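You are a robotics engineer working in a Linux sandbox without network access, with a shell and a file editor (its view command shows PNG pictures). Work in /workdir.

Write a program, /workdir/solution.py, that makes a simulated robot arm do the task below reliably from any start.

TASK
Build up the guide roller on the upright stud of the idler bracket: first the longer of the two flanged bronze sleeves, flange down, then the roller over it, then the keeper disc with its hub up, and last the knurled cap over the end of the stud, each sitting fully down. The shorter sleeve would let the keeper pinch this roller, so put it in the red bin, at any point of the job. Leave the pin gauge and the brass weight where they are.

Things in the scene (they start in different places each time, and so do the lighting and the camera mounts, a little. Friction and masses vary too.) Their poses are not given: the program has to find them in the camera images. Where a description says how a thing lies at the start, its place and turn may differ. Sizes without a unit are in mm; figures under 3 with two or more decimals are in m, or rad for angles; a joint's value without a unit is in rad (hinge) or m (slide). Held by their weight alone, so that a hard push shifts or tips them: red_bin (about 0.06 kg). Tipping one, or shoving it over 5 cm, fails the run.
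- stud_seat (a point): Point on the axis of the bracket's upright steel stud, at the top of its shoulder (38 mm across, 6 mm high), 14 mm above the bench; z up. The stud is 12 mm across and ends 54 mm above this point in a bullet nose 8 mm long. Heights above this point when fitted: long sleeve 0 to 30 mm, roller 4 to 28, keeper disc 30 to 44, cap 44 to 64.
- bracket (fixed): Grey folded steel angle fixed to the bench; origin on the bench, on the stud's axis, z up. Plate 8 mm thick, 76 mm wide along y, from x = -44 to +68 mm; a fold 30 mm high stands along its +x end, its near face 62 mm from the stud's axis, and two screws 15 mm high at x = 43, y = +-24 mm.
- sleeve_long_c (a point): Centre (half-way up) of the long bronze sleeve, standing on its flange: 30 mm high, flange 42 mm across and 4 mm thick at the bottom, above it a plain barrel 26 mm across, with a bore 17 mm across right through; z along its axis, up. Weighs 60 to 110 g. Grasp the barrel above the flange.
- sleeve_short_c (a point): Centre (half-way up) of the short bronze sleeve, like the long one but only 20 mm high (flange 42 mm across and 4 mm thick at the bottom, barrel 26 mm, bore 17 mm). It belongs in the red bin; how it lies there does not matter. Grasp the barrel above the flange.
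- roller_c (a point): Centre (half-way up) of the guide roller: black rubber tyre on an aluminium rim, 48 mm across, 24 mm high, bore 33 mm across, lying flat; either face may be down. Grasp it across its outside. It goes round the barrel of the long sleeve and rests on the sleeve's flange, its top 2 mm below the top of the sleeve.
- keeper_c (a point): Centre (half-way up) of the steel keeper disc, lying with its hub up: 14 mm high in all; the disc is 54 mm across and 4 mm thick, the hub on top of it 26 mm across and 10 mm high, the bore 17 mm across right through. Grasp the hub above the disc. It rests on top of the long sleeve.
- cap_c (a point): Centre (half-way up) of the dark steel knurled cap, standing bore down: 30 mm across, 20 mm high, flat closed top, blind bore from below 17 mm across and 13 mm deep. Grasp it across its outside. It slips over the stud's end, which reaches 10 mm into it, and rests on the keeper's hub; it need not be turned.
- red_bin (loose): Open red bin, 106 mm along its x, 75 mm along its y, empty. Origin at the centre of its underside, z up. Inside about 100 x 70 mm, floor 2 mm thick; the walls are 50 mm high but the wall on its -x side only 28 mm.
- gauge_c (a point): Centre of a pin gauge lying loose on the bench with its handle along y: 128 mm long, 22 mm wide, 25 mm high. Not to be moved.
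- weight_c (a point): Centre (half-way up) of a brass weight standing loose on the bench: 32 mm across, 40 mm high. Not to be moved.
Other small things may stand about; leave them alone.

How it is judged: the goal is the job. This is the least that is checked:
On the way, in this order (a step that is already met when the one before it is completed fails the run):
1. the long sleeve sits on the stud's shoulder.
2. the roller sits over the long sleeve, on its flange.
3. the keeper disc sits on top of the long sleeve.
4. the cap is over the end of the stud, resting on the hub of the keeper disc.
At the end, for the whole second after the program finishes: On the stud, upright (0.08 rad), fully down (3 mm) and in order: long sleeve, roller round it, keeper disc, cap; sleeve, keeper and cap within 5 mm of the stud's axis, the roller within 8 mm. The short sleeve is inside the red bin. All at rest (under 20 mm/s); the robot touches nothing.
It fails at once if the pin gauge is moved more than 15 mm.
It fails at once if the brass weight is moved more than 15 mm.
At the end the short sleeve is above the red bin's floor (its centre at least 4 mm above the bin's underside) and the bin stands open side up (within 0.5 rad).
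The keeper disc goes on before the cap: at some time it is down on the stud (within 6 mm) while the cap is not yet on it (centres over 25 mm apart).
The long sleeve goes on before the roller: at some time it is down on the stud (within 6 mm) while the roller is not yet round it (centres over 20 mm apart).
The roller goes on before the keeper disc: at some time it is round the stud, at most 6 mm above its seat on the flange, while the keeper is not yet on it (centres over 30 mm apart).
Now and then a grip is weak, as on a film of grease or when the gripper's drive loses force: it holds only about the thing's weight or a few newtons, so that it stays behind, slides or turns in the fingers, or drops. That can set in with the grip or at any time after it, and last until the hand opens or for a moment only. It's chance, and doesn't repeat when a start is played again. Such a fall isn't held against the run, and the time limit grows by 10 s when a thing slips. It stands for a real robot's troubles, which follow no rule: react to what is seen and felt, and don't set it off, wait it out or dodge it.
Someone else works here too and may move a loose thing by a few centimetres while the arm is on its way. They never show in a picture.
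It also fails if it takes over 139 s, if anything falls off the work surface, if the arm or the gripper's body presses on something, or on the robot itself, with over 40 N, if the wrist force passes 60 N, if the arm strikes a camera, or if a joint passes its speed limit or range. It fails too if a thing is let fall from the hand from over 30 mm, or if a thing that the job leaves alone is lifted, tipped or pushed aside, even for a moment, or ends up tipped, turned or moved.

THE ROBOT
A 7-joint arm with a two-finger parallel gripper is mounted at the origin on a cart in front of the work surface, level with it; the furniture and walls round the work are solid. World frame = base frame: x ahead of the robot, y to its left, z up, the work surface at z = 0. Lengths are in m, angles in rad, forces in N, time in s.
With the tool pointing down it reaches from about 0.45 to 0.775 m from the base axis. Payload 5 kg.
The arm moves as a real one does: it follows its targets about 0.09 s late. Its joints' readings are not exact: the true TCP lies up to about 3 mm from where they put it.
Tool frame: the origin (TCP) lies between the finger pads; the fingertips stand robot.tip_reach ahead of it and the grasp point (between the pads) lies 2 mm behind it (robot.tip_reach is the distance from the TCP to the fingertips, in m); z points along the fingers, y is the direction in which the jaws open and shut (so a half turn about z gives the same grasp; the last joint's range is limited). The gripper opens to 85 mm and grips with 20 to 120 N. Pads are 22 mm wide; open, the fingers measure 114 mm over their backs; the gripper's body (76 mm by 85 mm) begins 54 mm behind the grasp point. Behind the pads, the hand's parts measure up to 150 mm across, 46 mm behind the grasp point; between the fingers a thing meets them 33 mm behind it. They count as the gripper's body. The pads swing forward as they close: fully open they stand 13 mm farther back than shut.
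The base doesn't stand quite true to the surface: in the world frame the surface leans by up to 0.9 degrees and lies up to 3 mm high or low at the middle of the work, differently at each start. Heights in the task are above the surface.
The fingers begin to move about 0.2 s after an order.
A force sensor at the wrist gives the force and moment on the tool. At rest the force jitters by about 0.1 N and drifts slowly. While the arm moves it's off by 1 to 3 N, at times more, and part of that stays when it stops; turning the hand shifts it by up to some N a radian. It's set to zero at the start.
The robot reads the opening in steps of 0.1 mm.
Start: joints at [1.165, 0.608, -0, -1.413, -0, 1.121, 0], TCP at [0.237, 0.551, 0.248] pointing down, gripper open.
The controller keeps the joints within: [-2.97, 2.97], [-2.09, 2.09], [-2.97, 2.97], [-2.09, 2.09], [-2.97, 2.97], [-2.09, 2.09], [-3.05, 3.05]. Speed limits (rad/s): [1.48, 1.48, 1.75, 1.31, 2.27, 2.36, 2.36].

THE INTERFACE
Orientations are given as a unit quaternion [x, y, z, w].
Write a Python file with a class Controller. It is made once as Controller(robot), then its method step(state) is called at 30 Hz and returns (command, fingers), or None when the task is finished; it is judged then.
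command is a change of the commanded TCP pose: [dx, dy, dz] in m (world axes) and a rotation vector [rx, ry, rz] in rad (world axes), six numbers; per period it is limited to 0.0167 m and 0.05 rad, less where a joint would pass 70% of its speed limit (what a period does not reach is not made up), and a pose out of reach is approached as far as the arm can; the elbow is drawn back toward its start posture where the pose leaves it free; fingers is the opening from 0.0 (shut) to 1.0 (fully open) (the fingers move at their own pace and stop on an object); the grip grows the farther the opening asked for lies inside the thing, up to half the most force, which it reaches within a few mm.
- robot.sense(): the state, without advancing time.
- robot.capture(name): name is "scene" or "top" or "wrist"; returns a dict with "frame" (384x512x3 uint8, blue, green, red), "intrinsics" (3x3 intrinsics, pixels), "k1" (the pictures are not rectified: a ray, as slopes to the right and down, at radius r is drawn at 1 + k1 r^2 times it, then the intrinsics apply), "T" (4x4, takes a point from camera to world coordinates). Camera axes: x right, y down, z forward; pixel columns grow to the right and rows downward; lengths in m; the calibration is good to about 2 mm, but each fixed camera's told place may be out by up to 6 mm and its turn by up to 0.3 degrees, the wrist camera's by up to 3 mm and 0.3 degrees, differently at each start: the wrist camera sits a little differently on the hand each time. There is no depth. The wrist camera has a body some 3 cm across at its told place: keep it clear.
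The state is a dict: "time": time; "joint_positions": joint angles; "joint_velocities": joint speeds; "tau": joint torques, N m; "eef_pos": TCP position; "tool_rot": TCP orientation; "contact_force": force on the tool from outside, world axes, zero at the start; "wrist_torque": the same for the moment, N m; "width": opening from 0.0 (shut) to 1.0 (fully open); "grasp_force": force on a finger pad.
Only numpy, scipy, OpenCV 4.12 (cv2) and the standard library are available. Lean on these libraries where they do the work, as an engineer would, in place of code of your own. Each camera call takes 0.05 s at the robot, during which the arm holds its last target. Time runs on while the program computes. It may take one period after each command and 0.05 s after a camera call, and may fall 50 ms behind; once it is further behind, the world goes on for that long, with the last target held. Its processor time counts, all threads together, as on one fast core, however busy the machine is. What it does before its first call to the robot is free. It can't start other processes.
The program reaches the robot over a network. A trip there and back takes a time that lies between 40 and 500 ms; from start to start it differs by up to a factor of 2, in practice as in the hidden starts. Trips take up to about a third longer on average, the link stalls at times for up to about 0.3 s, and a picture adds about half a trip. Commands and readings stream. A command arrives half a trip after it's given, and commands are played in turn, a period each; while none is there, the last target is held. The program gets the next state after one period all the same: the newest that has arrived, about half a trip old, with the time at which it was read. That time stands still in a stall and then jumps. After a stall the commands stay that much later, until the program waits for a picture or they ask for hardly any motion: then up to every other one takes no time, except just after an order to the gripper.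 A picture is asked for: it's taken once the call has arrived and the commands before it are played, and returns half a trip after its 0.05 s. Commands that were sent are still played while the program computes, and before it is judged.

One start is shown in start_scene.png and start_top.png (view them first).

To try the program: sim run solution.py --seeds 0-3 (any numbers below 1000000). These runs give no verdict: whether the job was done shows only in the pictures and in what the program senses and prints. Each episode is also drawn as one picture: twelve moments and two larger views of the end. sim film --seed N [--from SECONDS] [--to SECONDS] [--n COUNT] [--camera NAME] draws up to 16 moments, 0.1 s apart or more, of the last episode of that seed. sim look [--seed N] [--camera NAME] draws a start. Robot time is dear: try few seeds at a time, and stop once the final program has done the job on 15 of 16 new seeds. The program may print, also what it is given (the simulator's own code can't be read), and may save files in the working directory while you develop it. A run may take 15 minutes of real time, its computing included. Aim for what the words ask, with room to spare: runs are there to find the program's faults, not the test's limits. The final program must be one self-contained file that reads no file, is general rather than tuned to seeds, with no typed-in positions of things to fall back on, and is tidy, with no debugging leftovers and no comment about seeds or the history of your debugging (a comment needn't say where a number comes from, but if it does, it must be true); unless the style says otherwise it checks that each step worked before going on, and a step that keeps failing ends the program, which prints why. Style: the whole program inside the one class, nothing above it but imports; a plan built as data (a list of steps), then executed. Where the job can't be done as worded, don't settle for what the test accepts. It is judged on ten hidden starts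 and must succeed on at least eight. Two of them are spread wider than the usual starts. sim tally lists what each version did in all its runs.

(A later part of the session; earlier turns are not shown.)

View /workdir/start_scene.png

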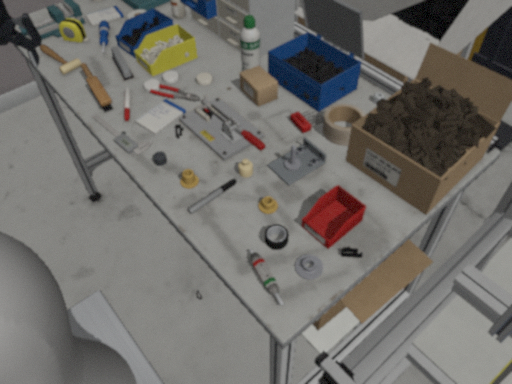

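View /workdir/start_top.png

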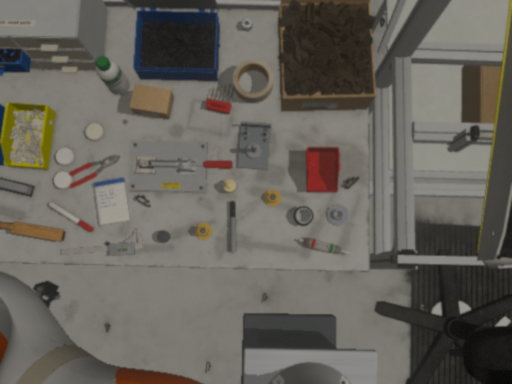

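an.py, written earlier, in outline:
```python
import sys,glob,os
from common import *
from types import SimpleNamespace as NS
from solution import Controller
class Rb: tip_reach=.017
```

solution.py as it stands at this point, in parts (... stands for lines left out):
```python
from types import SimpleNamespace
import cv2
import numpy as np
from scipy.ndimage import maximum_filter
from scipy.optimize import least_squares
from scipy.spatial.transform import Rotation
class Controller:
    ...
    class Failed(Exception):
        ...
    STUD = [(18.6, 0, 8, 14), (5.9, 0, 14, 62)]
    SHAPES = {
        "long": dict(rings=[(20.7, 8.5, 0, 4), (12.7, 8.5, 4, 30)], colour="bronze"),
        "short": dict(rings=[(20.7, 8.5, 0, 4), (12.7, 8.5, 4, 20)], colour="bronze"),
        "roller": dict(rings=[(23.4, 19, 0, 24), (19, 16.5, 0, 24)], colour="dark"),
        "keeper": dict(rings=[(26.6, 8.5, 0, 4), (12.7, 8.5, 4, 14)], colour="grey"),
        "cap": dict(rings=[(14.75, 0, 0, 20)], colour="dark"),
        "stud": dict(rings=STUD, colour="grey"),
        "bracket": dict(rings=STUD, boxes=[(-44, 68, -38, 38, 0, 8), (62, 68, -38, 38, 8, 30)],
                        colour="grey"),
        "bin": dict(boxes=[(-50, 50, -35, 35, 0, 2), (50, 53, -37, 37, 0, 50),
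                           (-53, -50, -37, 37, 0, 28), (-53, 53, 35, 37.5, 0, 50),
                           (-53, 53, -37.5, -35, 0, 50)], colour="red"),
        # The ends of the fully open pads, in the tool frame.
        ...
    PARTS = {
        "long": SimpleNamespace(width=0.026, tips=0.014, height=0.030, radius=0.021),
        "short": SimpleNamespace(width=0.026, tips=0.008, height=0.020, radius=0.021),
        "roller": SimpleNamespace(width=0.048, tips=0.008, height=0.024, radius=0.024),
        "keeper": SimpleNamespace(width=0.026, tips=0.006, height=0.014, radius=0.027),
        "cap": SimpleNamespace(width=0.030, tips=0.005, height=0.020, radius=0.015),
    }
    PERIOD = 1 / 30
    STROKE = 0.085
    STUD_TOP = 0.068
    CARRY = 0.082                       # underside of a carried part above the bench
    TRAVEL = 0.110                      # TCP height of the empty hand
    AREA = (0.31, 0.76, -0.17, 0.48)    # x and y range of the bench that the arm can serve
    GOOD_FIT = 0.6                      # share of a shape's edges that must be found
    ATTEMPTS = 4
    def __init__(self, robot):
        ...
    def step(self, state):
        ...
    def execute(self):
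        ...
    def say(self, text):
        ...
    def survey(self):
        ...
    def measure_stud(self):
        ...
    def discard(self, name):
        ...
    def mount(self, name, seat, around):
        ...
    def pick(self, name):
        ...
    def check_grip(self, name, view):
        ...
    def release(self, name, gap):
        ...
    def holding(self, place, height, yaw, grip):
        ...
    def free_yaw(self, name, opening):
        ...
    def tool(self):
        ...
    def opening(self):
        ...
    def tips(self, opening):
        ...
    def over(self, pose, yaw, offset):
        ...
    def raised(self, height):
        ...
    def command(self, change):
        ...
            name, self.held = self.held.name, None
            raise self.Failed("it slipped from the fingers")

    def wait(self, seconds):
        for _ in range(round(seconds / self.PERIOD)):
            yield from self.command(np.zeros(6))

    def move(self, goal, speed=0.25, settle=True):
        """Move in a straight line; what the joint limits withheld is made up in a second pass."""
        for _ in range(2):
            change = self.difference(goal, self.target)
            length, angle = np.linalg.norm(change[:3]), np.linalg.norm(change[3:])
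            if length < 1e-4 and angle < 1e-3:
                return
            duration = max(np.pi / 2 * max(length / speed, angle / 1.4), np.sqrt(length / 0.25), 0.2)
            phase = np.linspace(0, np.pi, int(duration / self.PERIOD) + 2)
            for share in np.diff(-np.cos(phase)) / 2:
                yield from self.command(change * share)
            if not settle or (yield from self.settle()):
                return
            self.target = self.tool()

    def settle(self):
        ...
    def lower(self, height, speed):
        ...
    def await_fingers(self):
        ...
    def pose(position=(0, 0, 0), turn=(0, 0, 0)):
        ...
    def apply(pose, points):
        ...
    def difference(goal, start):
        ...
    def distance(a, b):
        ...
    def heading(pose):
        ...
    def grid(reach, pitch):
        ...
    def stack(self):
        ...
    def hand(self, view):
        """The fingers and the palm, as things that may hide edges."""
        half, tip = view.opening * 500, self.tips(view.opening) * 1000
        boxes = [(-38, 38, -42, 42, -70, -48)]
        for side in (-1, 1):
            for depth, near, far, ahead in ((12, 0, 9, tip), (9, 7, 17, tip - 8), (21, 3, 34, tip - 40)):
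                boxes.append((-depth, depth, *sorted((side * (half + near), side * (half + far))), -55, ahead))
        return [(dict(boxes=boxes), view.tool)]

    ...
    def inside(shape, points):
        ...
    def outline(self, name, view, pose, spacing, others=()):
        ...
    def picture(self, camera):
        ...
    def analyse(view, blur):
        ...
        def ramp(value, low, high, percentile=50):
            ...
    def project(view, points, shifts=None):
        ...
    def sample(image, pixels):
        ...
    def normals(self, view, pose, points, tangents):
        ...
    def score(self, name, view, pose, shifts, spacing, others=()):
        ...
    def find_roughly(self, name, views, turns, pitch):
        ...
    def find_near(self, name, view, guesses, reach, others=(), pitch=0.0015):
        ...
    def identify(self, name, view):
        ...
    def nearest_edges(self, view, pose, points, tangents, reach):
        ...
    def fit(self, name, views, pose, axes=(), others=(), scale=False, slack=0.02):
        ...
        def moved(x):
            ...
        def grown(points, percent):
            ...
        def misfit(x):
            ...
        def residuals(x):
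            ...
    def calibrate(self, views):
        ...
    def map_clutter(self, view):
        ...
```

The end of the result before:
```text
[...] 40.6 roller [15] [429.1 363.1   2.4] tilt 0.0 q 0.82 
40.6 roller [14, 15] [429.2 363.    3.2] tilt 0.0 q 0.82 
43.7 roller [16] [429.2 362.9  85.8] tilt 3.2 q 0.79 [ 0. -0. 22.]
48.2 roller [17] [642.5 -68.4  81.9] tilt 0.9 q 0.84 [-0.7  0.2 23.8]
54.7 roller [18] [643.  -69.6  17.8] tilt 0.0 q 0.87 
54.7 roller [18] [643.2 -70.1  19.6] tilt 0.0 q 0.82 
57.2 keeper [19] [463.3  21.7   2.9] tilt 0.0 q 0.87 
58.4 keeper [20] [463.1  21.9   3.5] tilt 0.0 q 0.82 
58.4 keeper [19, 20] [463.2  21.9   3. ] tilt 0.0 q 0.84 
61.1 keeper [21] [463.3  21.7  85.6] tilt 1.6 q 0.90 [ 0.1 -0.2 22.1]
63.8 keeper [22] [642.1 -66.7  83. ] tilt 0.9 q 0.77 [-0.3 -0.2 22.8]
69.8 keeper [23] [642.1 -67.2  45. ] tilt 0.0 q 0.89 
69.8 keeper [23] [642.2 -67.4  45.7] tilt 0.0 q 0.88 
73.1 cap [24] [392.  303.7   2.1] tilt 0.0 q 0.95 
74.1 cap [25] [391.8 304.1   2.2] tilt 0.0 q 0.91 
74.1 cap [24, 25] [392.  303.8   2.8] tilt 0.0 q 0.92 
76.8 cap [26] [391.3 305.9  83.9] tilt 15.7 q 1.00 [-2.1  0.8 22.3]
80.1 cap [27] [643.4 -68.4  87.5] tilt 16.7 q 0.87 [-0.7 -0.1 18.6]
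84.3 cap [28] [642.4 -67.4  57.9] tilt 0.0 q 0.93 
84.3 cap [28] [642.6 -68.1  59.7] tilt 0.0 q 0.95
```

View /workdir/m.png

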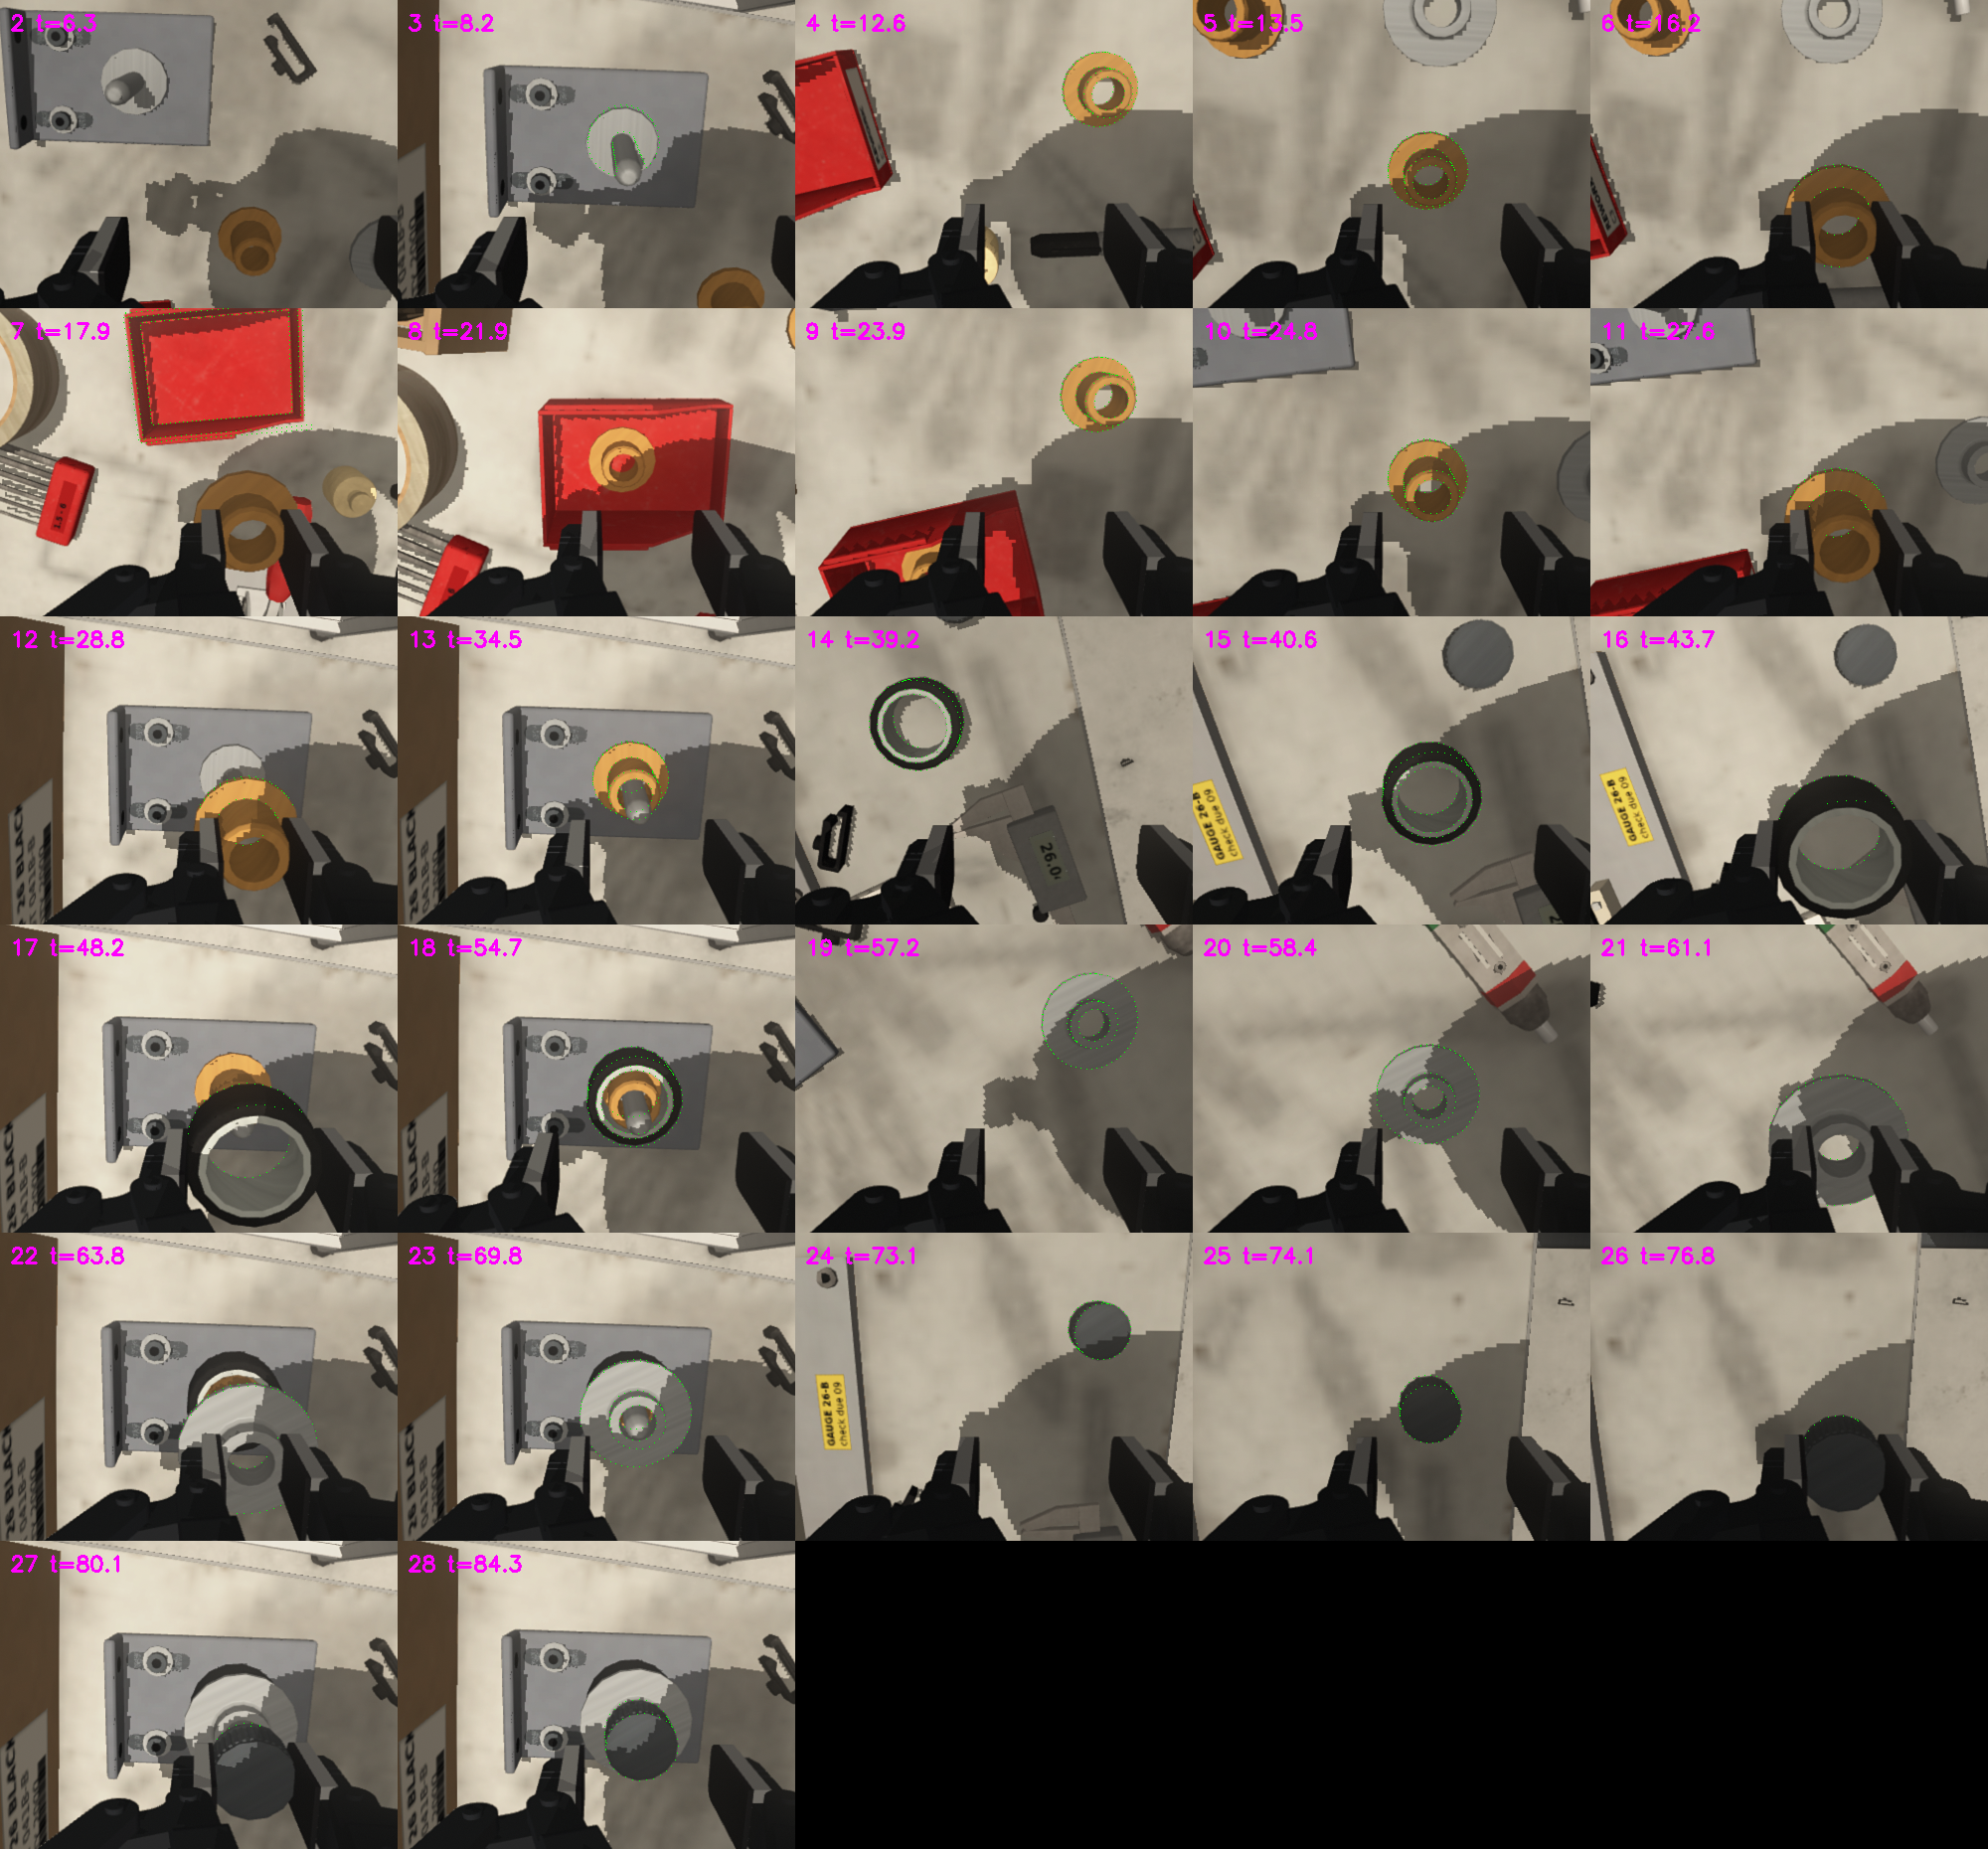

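```bash
cd /workdir; python3 - <<'E'
s=open('solution.py').read()
s=s.replace("boxes = [(-38, 38, -42, 42, -70, -48)]","boxes = [(-14, 14, -42, 42, -60, -40)]")
s=s.replace("(21, 3, 34, tip - 40)","(15, 3, 34, tip - 42)")
a=s.index("            duration = max(np.pi");b=s.index("                yield from self.command(change * share)")
s=s[:a]+'''            (x0, y0), (x1, y1) = self.target[:2, 3], goal[:2, 3]
            swing = np.arctan2(y1, x1) - np.arctan2(y0, x0)
            reach = np.hypot(*np.linspace((x0, y0), (x1, y1), 9).T)
            duration = max(length / speed, angle / 1.4, abs(change[5] - swing) / 1.45, abs(swing) / 0.75,
                           8 * np.abs(np.diff(reach)).max() / 0.24, abs(change[2]) / 0.2, 0.15)
            ramp = np.hanning(int(min(0.45, 0.15 + 3 * length + angle) / self.PERIOD) + 2)[1:-1]
            profile = np.convolve(np.ones(int(duration / self.PERIOD) + 1), ramp)
            for share in profile / profile.sum():
'''+s[b:]
s=s.replace("def move(self, goal, speed=0.25, settle=True):","def move(self, goal, settle=True):").replace("        for _ in range(2):\n            change =","        speed = 0.25 if self.held else 0.4\n        for _ in range(2):\n            change =")
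open('solution.py','w').write(s)
E
cat > t7.py <<'E'
from an import *
d=load('');ims=[]
for name,ids,p,q,t,held in d['fits']:
  if held and name!='bin':
    v=C.analyse(d['views'][ids[0]],1.5);g=np.linalg.inv(v.tool)@p
    p0=v.tool@C.pose((0,0,C.PARTS[name].tips+C.tips(C.PARTS[name].width)),(np.pi,0,0))
    p,q=C.fit(name,[v],p0,[v.tool[:3,1]],C.hand(v));g=np.linalg.inv(v.tool)@p
    print(name,g[:3,3]*1e3,np.degrees(np.arcsin(g[0,2])),q,(np.linalg.inv(v.tool)@p0)[2,3])
    im=cv2.resize((255*(v.frame[150:370,200:450]/255)**.6).astype('u1'),None,fx=2,fy=2)
    for u in C.project(v,C.apply(p,C.outline(name,v,p,1.5,C.hand(v))[0])): cv2.circle(im,tuple(((u-[200,150]+.5)*2).astype(int)),1,(0,255,0),-1)
    ims.append(im)
cv2.imwrite('m.png',np.vstack([np.hstack(ims[2:6]),np.hstack(ims[6:10])]))
E
python3 t7.py; cat solution.py devtail.py > dev.py; sim run dev.py --seeds 2-7
```

View /workdir/m.png

```text
short [-0.8321  0.0311 25.2306] 1.2835015969290295 0.7077625570776256 0.024627945450844693
short [-0.7257 -0.0189 27.3836] 1.7477869001077573 0.7092511013215859 0.024627945450844707
long [-0.2364 -0.1901 29.2658] 1.0477272411766196 0.7004608294930875 0.0306279454508447
long [-0.3014 -0.1377 29.4137] 0.963947575558753 0.6972477064220184 0.0306279454508447
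roller [-0.7112  0.0464 24.0954] 0.21608163677965944 0.7214765100671141 0.022658952167718294
roller [-0.8645  0.1347 24.2782] -0.01934443440587556 0.7668918918918919 0.022658952167718308
keeper [-0.1717 -0.1709 22.3781] 0.10349838487121464 0.8560311284046692 0.022627945450844705
keeper [-0.5176 -0.1185 23.013 ] 0.5121319624857339 0.8 0.02262794545084469
cap [-1.4443  0.2886 22.9883] 1.2369196486313603 0.9294117647058824 0.02142845511907185
cap [-1.281   0.2277 22.9229] 0.9053310824298697 0.9176470588235294 0.021428455119071863
seed 2: ran (80.23 s, 0.62 s of it while the program computed)
  peaks (forces smoothed over 0.04 s; joint_speed as a share of its limit): {'wrist_N': 30.59, 'joint_speed': 0.64}; upsets: ['sleeve_long was moved 19 mm at 2.7 s']
  printed:
    tag 035bf0ef_15865
       0.8 s  survey: done
       6.2 s  measure_stud: done
      23.0 s  discard short: done
      44.0 s  mount long: done
      56.4 s  mount roller: done
      67.8 s  mount keeper: done
      78.7 s  mount cap: done
seed 3: ran (77.19 s, 0.62 s of it while the program computed)
  peaks (forces smoothed over 0.04 s; joint_speed as a share of its limit): {'wrist_N': 23.52, 'joint_speed': 0.65}; upsets: ['sleeve_long was moved 25 mm at 2.0 s']
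  printed:
    tag 0353d18a_15865
       0.7 s  survey: done
       6.1 s  measure_stud: done
      21.3 s  discard short: done
      39.1 s  mount long: done
      51.9 s  mount roller: done
      63.3 s  mount keeper: done
      75.7 s  mount cap: done
seed 4: ran (77.53 s, 0.68 s of it while the program computed)
  peaks (forces smoothed over 0.04 s; joint_speed as a share of its limit): {'wrist_N': 25.75, 'joint_speed': 0.63}
  printed:
    tag 038183bf_15865
       0.7 s  survey: done
       6.3 s  measure_stud: done
      19.9 s  discard short: done
      35.5 s  mount long: done
      48.0 s  mount roller: done
      63.0 s  mount keeper: done
      76.0 s  mount cap: done
seed 5: ran (88.63 s, 0.8 s of it while the program computed)
  peaks (forces smoothed over 0.04 s; joint_speed as a share of its limit): {'wrist_N': 30.61, 'joint_speed': 0.61}
  printed:
    tag 0346c039_15865
       0.9 s  survey: done
       6.4 s  measure_stud: done
      20.6 s  discard short: done
      27.9 s  mount long: it slipped from the fingers
      45.4 s  mount long: done
      58.2 s  mount roller: done
      76.5 s  mount keeper: done
      87.1 s  mount cap: done
seed 6: ran (75.53 s, 0.89 s of it while the program computed)
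  peaks (forces smoothed over 0.04 s; joint_speed as a share of its limit): {'wrist_N': 22.02, 'joint_speed': 0.65}
  printed:
    tag 030bd3b5_16013
       0.8 s  survey: done
       6.4 s  measure_stud: done
      19.0 s  discard short: done
      32.0 s  mount long: done
      36.8 s  mount roller: it slipped from the fingers
      49.1 s  mount roller: done
      63.6 s  mount keeper: done
      74.0 s  mount cap: done
seed 7: ran (87.08 s, 0.87 s of it while the program computed)
  peaks (forces smoothed over 0.04 s; joint_speed as a share of its limit): {'wrist_N': 20.53, 'joint_speed': 0.63}
  printed:
    tag 02f995f6_16017
       0.7 s  survey: done
       6.2 s  measure_stud: done
      20.6 s  discard short: done
      36.3 s  mount long: done
      55.6 s  mount roller: done
      71.3 s  mount keeper: done
      85.6 s  mount cap: done
seed 2 drawn, picture: /workdir/pics/film_26_2.png
seed 3 drawn, picture: /workdir/pics/film_26_3.png
seed 4 drawn, picture: /workdir/pics/film_26_4.png
seed 5 drawn, picture: /workdir/pics/film_26_5.png
seed 6 drawn, picture: /workdir/pics/film_26_6.png
seed 7 drawn, picture: /workdir/pics/film_26_7.png
6 run
```

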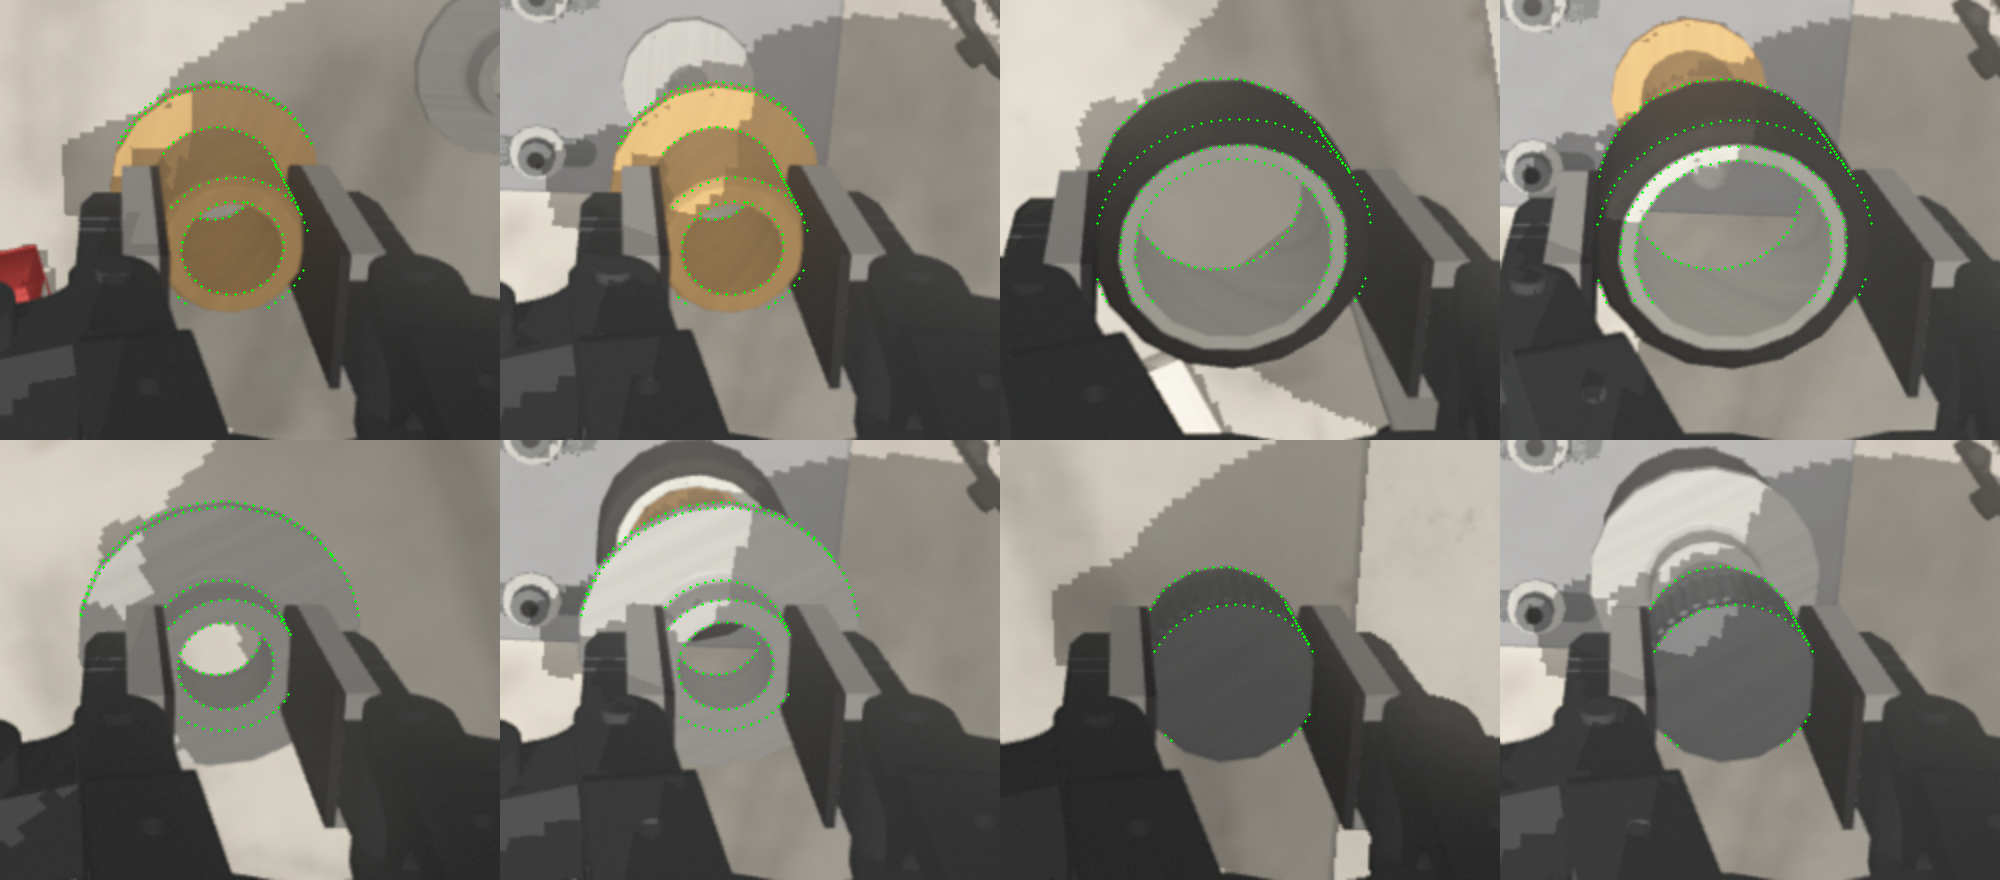

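```bash
cd /workdir; cat > lg.py <<'E'
from an import *
d=load(sys.argv[1]);L=d['log']
if len(sys.argv)>2:
  for r in L[(L[:,0]>float(sys.argv[2]))&(L[:,0]<float(sys.argv[3]))][::int(sys.argv[4]) if len(sys.argv)>4 else 1]: print('%.2f'%r[0],(r[1:7]*1e3).round(1),r[7:13].round(1))
else:
  F=np.linalg.norm(L[:,10:13],axis=1);last=-9
  for i in np.argsort(L[:,0]):
    if F[i]>9 and F[i]==F[max(0,i-25):i+25].max() and L[i,0]>last+.5: last=L[i,0];print('  F t=%.1f'%L[i,0],(L[i,1:4]*1e3).round(),L[i,7:13].round(1))
  print(' shift',d['shift']*1e3,'grips',[(n,(np.linalg.inv(d['views'][i[0]].tool)@p)[:3,3].round(4)*1e3) for n,i,p,q,t,h in d['fits'] if h and n!='bin'][::2])
  print(' minq',sorted((round(float(q),2),n,round(t)) for n,i,p,q,t,h in d['fits'])[:5])
E
for t in 035bf0ef 0353d18a 038183bf 0346c039 030bd3b5 02f995f6; do echo $t; python3 lg.py $t; done; python3 lg.py 0346c039 25.5 28.2 2;  python3 lg.py 030bd3b5 35.5 37.2 2; python3 an.py 0346c039 23 33
```

View /workdir/pics/film_26_5.png

```text
035bf0ef
  F t=13.3 [413. 366.  29.] [23.3 12.  59.4 -4.6 -4.1 21.8]
  F t=30.0 [555.  99.  33.] [23.1 12.  60.3 -7.9 -2.3 23.1]
  F t=48.2 [440.  92.  24.] [46.1 34.  54.9 -7.7 -1.5 40.1]
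  F t=60.3 [420. 273.  26.] [22.4 12.  58.5 -5.  -3.  22.2]
  F t=71.9 [449. -83.  19.] [27.8 16.  57.3 -5.7  1.  26.2]
 shift [ 2.2203 -1.6663 -1.4921] grips [('short', array([-1.3,  0.1, 26.7])), ('long', array([-0.4, -0.3, 30.8])), ('roller', array([-1.5,  0.1, 25. ])), ('keeper', array([-0.8, -0.1, 23.4])), ('cap', array([-1.7,  0.3, 23.2]))]
 minq [(0.5, 'bin', 17), (0.71, 'short', 17), (0.72, 'long', 32), (0.72, 'long', 35), (0.73, 'roller', 51)]
0353d18a
  F t=12.8 [534. -32.  25.] [23.1 12.  58.  -4.1 -0.2 16.7]
  F t=29.4 [544. 129.  30.] [24.8 12.  28.9 -1.5 -0.9 17.1]
  F t=43.2 [395. 359.  21.] [46.3 34.  57.  -7.  -8.3 43.7]
  F t=55.6 [424. 258.  22.] [23.6 12.  30.  -1.4 -1.8 19.9]
  F t=68.1 [453.  37.  18.] [27.7 16.  57.6 -5.  -1.  21.1]
 shift [-0.23   -1.3146  0.1077] grips [('short', array([-0.6, -0.2, 25.4])), ('long', array([-0.2, -0.4, 29.4])), ('roller', array([-1.2,  0.1, 24.2])), ('keeper', array([-0.7, -0.2, 22.8])), ('cap', array([-1.7,  0.3, 22. ]))]
 minq [(0.44, 'bin', 16), (0.69, 'short', 14), (0.71, 'short', 16), (0.72, 'keeper', 59), (0.73, 'long', 33)]
038183bf
  F t=12.7 [453. 315.  30.] [23.8 12.  47.9 -2.4 -1.6 23.9]
  F t=24.5 [478.  32.  36.] [23.3 12.  59.3 -3.6  0.7 27.3]
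  F t=39.6 [456. 126.  28.] [45.9 34.  55.7 -3.8 -0.1 35. ]
  F t=48.9 [581.  84. 110.] [44.  44.   0.   6.3  8.3  0.2]
  F t=53.5 [473. -92.  29.] [22.8 12.  56.1 -4.   2.  28.6]
  F t=67.8 [367. 256.  27.] [27.8 16.  57.4 -1.5 -0.9 23. ]
 shift [-0.6141 -1.2758 -3.6096] grips [('short', array([-0.6, -0.2, 24.4])), ('long', array([-0.4, -0.2, 29.9])), ('roller', array([-1.2,  0. , 24. ])), ('keeper', array([-0.4, -0.2, 22.7])), ('cap', array([-1.4,  0.3, 22.9]))]
 minq [(0.64, 'bin', 16), (0.73, 'roller', 42), (0.76, 'long', 28), (0.76, 'roller', 41), (0.77, 'long', 26)]
0346c039
  F t=2.1 [393. 291. 191.] [85.  85.   0.   7.  -8.2 -0.6]
  F t=11.6 [498. -62.  23.] [23.  12.  58.  -2.9 -0.4 16.4]
  F t=27.1 [473. 334.  35.] [23.8 12.  51.3 -3.  -3.1 24.9]
  F t=32.1 [473. 334.  35.] [23.1 12.  58.8 -0.8 -1.3  9.7]
  F t=49.6 [439.  23.  22.] [46.  34.  55.8 -5.9 -1.7 36. ]
  F t=64.6 [377. 280.  26.] [22.4 12.  58.  -3.  -2.6 19.2]
  F t=80.5 [420. 107.  21.] [27.8 16.  46.4 -1.9 -2.3 29.8]
 shift [-2.2818 -1.9681 -2.3161] grips [('short', array([-0.6, -0.2, 24.2])), ('long', array([-0.4, -0.3, 30.6])), ('roller', array([-1.3,  0.1, 24.3])), ('keeper', array([-0.3, -0.2, 22.8])), ('cap', array([-0.1, -0.4, 18.3]))]
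 minq [(0.6, 'bin', 15), (0.77, 'roller', 52), (0.78, 'long', 33), (0.78, 'short', 13), (0.79, 'long', 36)]
030bd3b5
  F t=11.9 [424. -23.  30.] [23.2 12.  57.6 -4.4 -2.  27.7]
  F t=20.4 [505. 285. 115.] [ 44.   44.    0.    4.3 -10.6   0.8]
  F t=23.3 [410. 360.  37.] [23.8 12.  49.1 -3.6 -5.2 26.4]
  F t=35.8 [429. 266.  29.] [45.8 34.  40.9 -3.6 -5.2 43.6]
  F t=40.6 [431. 266.  29.] [45.1 34.  58.9 -4.1 -4.  16.8]
  F t=54.0 [468.  92.  28.] [22.5 12.  57.9 -3.5 -2.2 22.4]
  F t=67.4 [465. -75.  25.] [27.5 16.  57.7 -4.1 -1.2 20. ]
 shift [ 0.1261 -2.1065  0.9068] grips [('short', array([-0.5, -0.1, 24.6])), ('long', array([-0.5, -0.2, 29.8])), ('roller', array([-1.3,  0.1, 24.2])), ('keeper', array([-0.6, -0.1, 23.2])), ('cap', array([-1.4,  0.3, 22.8]))]
 minq [(0.57, 'bin', 15), (0.72, 'short', 15), (0.75, 'long', 24), (0.75, 'short', 13), (0.76, 'long', 27)]
02f995f6
  F t=13.5 [502.  47.  27.] [23.8 12.  45.1 -4.9 -1.5 25.8]
  F t=26.6 [553. -27.  33.] [23.2 12.  58.5 -2.6 -0.8 10.8]
  F t=43.8 [468. 327.  29.] [46.1 34.  55.7 -8.1 -6.3 45.7]
  F t=61.9 [394. 283.  27.] [22.5 12.  57.9 -3.7 -3.1 22. ]
  F t=77.2 [496. -73.  21.] [27.9 16.  54.3 -6.9 -1.3 31.6]
 shift [ 0.0455 -0.3575 -0.416 ] grips [('short', array([-0.7, -0.2, 24.7])), ('long', array([-0.3, -0.4, 29.9])), ('roller', array([-0.8, -0. , 24.7])), ('keeper', array([-0.5, -0.2, 23. ])), ('cap', array([-1.3,  0.3, 23.2]))]
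 minq [(0.55, 'bin', 17), (0.66, 'cap', 86), (0.71, 'roller', 49), (0.71, 'short', 17), (0.72, 'short', 15)]
25.52 [473.1 333.6  85.  473.1 333.6  85. ] [44.  44.   0.   0.7 -0.3 -0.4]
25.59 [473.1 333.6  85.  473.1 333.6  85. ] [44.  44.   0.   0.5 -0.4 -0.1]
25.78 [473.1 333.6  85.  473.1 333.6  83.9] [44.  44.   0.   0.7 -0.3 -0.2]
25.85 [473.1 333.6  85.  473.1 333.7  78.1] [44.  44.   0.   0.7 -0.4 -0. ]
25.93 [473.2 333.7  84.1 473.1 333.8  68. ] [44.  44.   0.   0.6 -0.   1.6]
25.98 [473.3 333.8  80.5 473.1 333.8  59.6] [44.  44.   0.   1.  -0.5  2.5]
26.05 [473.3 333.8  73.  473.1 333.8  56.5] [44.  44.   0.   0.3 -0.6  2. ]
26.12 [473.1 333.8  63.2 473.1 333.8  54.6] [44.  44.   0.   0.  -0.1 -1.5]
26.18 [473.  333.7  58.4 473.1 333.8  51.3] [44.  44.   0.   0.6 -0.2 -1.5]
26.25 [473.  333.8  55.9 473.1 333.8  48. ] [44.  44.   0.   0.5 -0.1  0.7]
26.32 [473.1 333.9  53.1 473.1 333.8  44.6] [44.  44.   0.   0.7 -0.1  0.3]
26.38 [473.1 333.9  49.8 473.1 333.8  41.3] [44.  44.   0.   0.9 -0.2 -0. ]
26.46 [473.1 333.8  46.  473.1 333.8  38. ] [44.  44.   0.   1.1  0.1 -0.6]
26.52 [473.1 333.8  43.1 473.1 333.8  34.9] [44.  44.   0.   0.8  0.2  0. ]
26.59 [473.1 333.9  39.4 473.1 333.8  34.9] [44.  44.   0.   0.7  0.  -0.3]
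26.66 [473.1 333.8  36.3 473.1 333.8  34.9] [44.  44.   0.   1.  -0.2 -1.1]
26.73 [473.  333.8  35.  473.1 333.8  34.9] [44.  12.   0.   0.5 -0.5 -0.3]
26.79 [473.1 333.8  34.9 473.1 333.8  34.9] [44.  12.   0.   0.4 -0.1  0.2]
26.85 [473.1 333.8  34.9 473.1 333.8  34.9] [44.  12.   0.   0.7 -0.1  0.1]
26.92 [473.1 333.8  34.9 473.1 333.8  34.9] [44.  12.   0.   0.6 -0.1  0.1]
26.98 [473.1 333.9  34.9 473.1 333.8  34.9] [43.5 12.   0.   0.6 -0.2  0.2]
27.06 [473.1 333.8  34.9 473.1 333.8  34.9] [33.2 12.   0.   0.6 -0.   0.1]
27.12 [473.1 333.9  35.  473.1 333.8  34.9] [23.8 12.  51.3 -3.  -3.1 24.9]
27.18 [473.2 333.9  35.2 473.1 333.8  34.9] [23.4 12.  58.3 -1.4 -1.6 10.9]
27.26 [473.2 333.9  35.2 473.1 333.8  34.9] [23.4 12.  58.3 -1.3 -1.7 11.2]
27.32 [473.2 333.9  35.1 473.1 333.8  35.3] [22.9 12.  65.1 -0.1 -0.6  4.9]
27.38 [473.2 333.9  35.1 473.1 333.8  37.8] [24.  12.  28.1  0.8 -0.  -1. ]
27.45 [473.1 333.8  35.1 473.1 333.8  44.1] [24.8 12.   3.1  0.7 -0.2 -0.9]
27.45 [473.1 333.8  35.1 473.1 333.8  54.2] [24.8 12.   3.1  0.7 -0.2 -0.9]
27.45 [473.1 333.8  35.1 473.1 333.8  66.5] [24.8 12.   3.1  0.7 -0.2 -0.9]
27.66 [473.2 333.9  40.4 473.1 333.8  79.1] [24.8 12.   2.2  0.6 -0.5  0.2]
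27.73 [473.1 333.8  41.  473.1 333.8  91.6] [24.8 12.   2.2  0.7  0.  -3.1]
27.78 [472.9 333.6  45.5 473.1 333.8 103. ] [24.8 12.   1.5 -0.  -0.7 -3.1]
27.85 [472.9 333.7  55.3 473.1 333.8 111.4] [20.3 12.   0.   0.6 -0.6 -1.8]
27.93 [473.  333.8  68.9 472.2 334.6 111.3] [12.1 44.   0.   1.3  0.9 -0. ]
27.99 [473.1 333.9  81.5 467.2 339.  111.2] [12.  44.   0.   1.3 -0.3  0.9]
28.05 [473.2 333.9  92.3 456.1 348.8 110.8] [12.  44.   0.  -0.1  0.1  1.9]
28.12 [473.3 333.9 103.3 443.3 360.1 110.4] [12.  44.   0.   0.6  0.   1.6]
28.18 [473.3 334.1 110.  435.1 367.2 110.1] [12.  44.   0.   1.2 -0.4  2.9]
35.52 [429.2 265.9  28.5 429.2 265.9  28.5] [66.  34.   0.  -0.5 -1.4 -0. ]
35.59 [429.3 265.9  28.5 429.2 265.9  28.5] [66.  34.   0.  -0.5 -1.6 -0.1]
35.65 [429.2 265.9  28.5 429.2 265.9  28.5] [61.3 34.   0.  -0.4 -1.5 -0.2]
35.72 [429.3 265.9  28.5 429.2 265.9  28.5] [51.7 34.   0.  -0.5 -1.6 -0.1]
35.79 [429.3 265.9  28.8 429.2 265.9  28.5] [45.3 34.  58.  -5.  -4.7 22.6]
35.86 [429.3 265.9  28.8 429.2 265.9  28.5] [45.3 34.  58.1 -4.1 -4.3 21. ]
35.92 [429.4 265.9  28.8 429.2 265.9  28.5] [44.9 34.  68.1 -1.5 -2.8  7.4]
35.99 [429.3 265.9  28.6 429.2 265.9  28.5] [46.  34.  24.8 -0.9 -1.7 -0.5]
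36.06 [429.3 265.9  28.5 429.2 265.9  28.5] [46.5 34.   4.3 -0.3 -1.6  0.2]
36.12 [429.3 265.9  28.5 429.2 265.9  28.5] [46.5 34.   3.4 -0.3 -1.5  0.1]
36.18 [429.3 265.9  28.5 429.2 265.9  28.9] [46.5 34.   3.3 -0.4 -1.6  0.1]
36.26 [429.3 265.9  28.5 429.2 265.9  31.4] [46.5 34.   3.2 -0.4 -1.6 -0.3]
36.32 [429.2 265.8  28.7 429.2 265.9  37.7] [46.5 34.   3.2 -0.7 -1.6 -1. ]
36.38 [429.2 265.8  30.1 429.2 265.9  47.8] [46.5 34.   3.  -0.4 -1.8 -1.9]
36.40 [429.2 265.8  30.8 429.2 265.9  60. ] [46.5 34.   2.9 -0.2 -1.9 -2.2]
36.40 [429.2 265.8  30.8 429.2 265.9  72.6] [46.5 34.   2.9 -0.2 -1.9 -2.2]
36.40 [429.2 265.8  30.8 429.2 265.9  85.2] [46.5 34.   2.9 -0.2 -1.9 -2.2]
36.64 [429.3 265.9  42.4 429.2 265.9  96.6] [46.3 34.   3.2 -0.  -1.9 -0.3]
36.73 [429.  265.7  46.1 429.2 265.9 104.9] [42.6 34.   0.  -0.8 -1.7 -3.4]
36.79 [429.  265.7  56.4 429.2 265.9 105.6] [34.4 66.   0.  -1.1 -1.8 -0.5]
36.84 [429.2 265.8  65.6 429.2 265.9 107.5] [34.  66.   0.  -0.4 -2.1  0. ]
36.92 [429.3 265.9  81.3 429.2 265.9 109.4] [34.  66.   0.  -1.9 -1.3  0.3]
36.98 [429.4 265.9  91.6 429.2 265.9 110. ] [34.  66.   0.  -0.6 -1.5  1. ]
37.06 [429.5 266.  101.9 429.2 265.9 110. ] [34.  66.   0.  -1.1 -2.1  4.2]
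37.12 [429.5 266.  105.2 429.2 265.9 110. ] [34.  66.   0.  -0.8 -2.2  0.6]
37.19 [429.3 265.9 107.  429.2 265.9 110. ] [34.  66.   0.  -0.5 -1.7 -0.4]
shift [-2.2818 -1.9681 -2.3161]
23.8 long [9] [473.1 333.6   3.4] tilt 0.0 q 0.95 
25.6 long [10] [472.9 333.7   3.6] tilt 0.0 q 0.96 
25.6 long [9, 10] [473.1 333.8   4.3] tilt 0.0 q 0.94 
29.5 long [11] [472.8 333.5   3.5] tilt 0.0 q 0.96 
30.5 long [12] [472.6 333.7   3.6] tilt 0.0 q 0.96 
30.5 long [11, 12] [472.9 333.8   4.3] tilt 0.0 q 0.96
```

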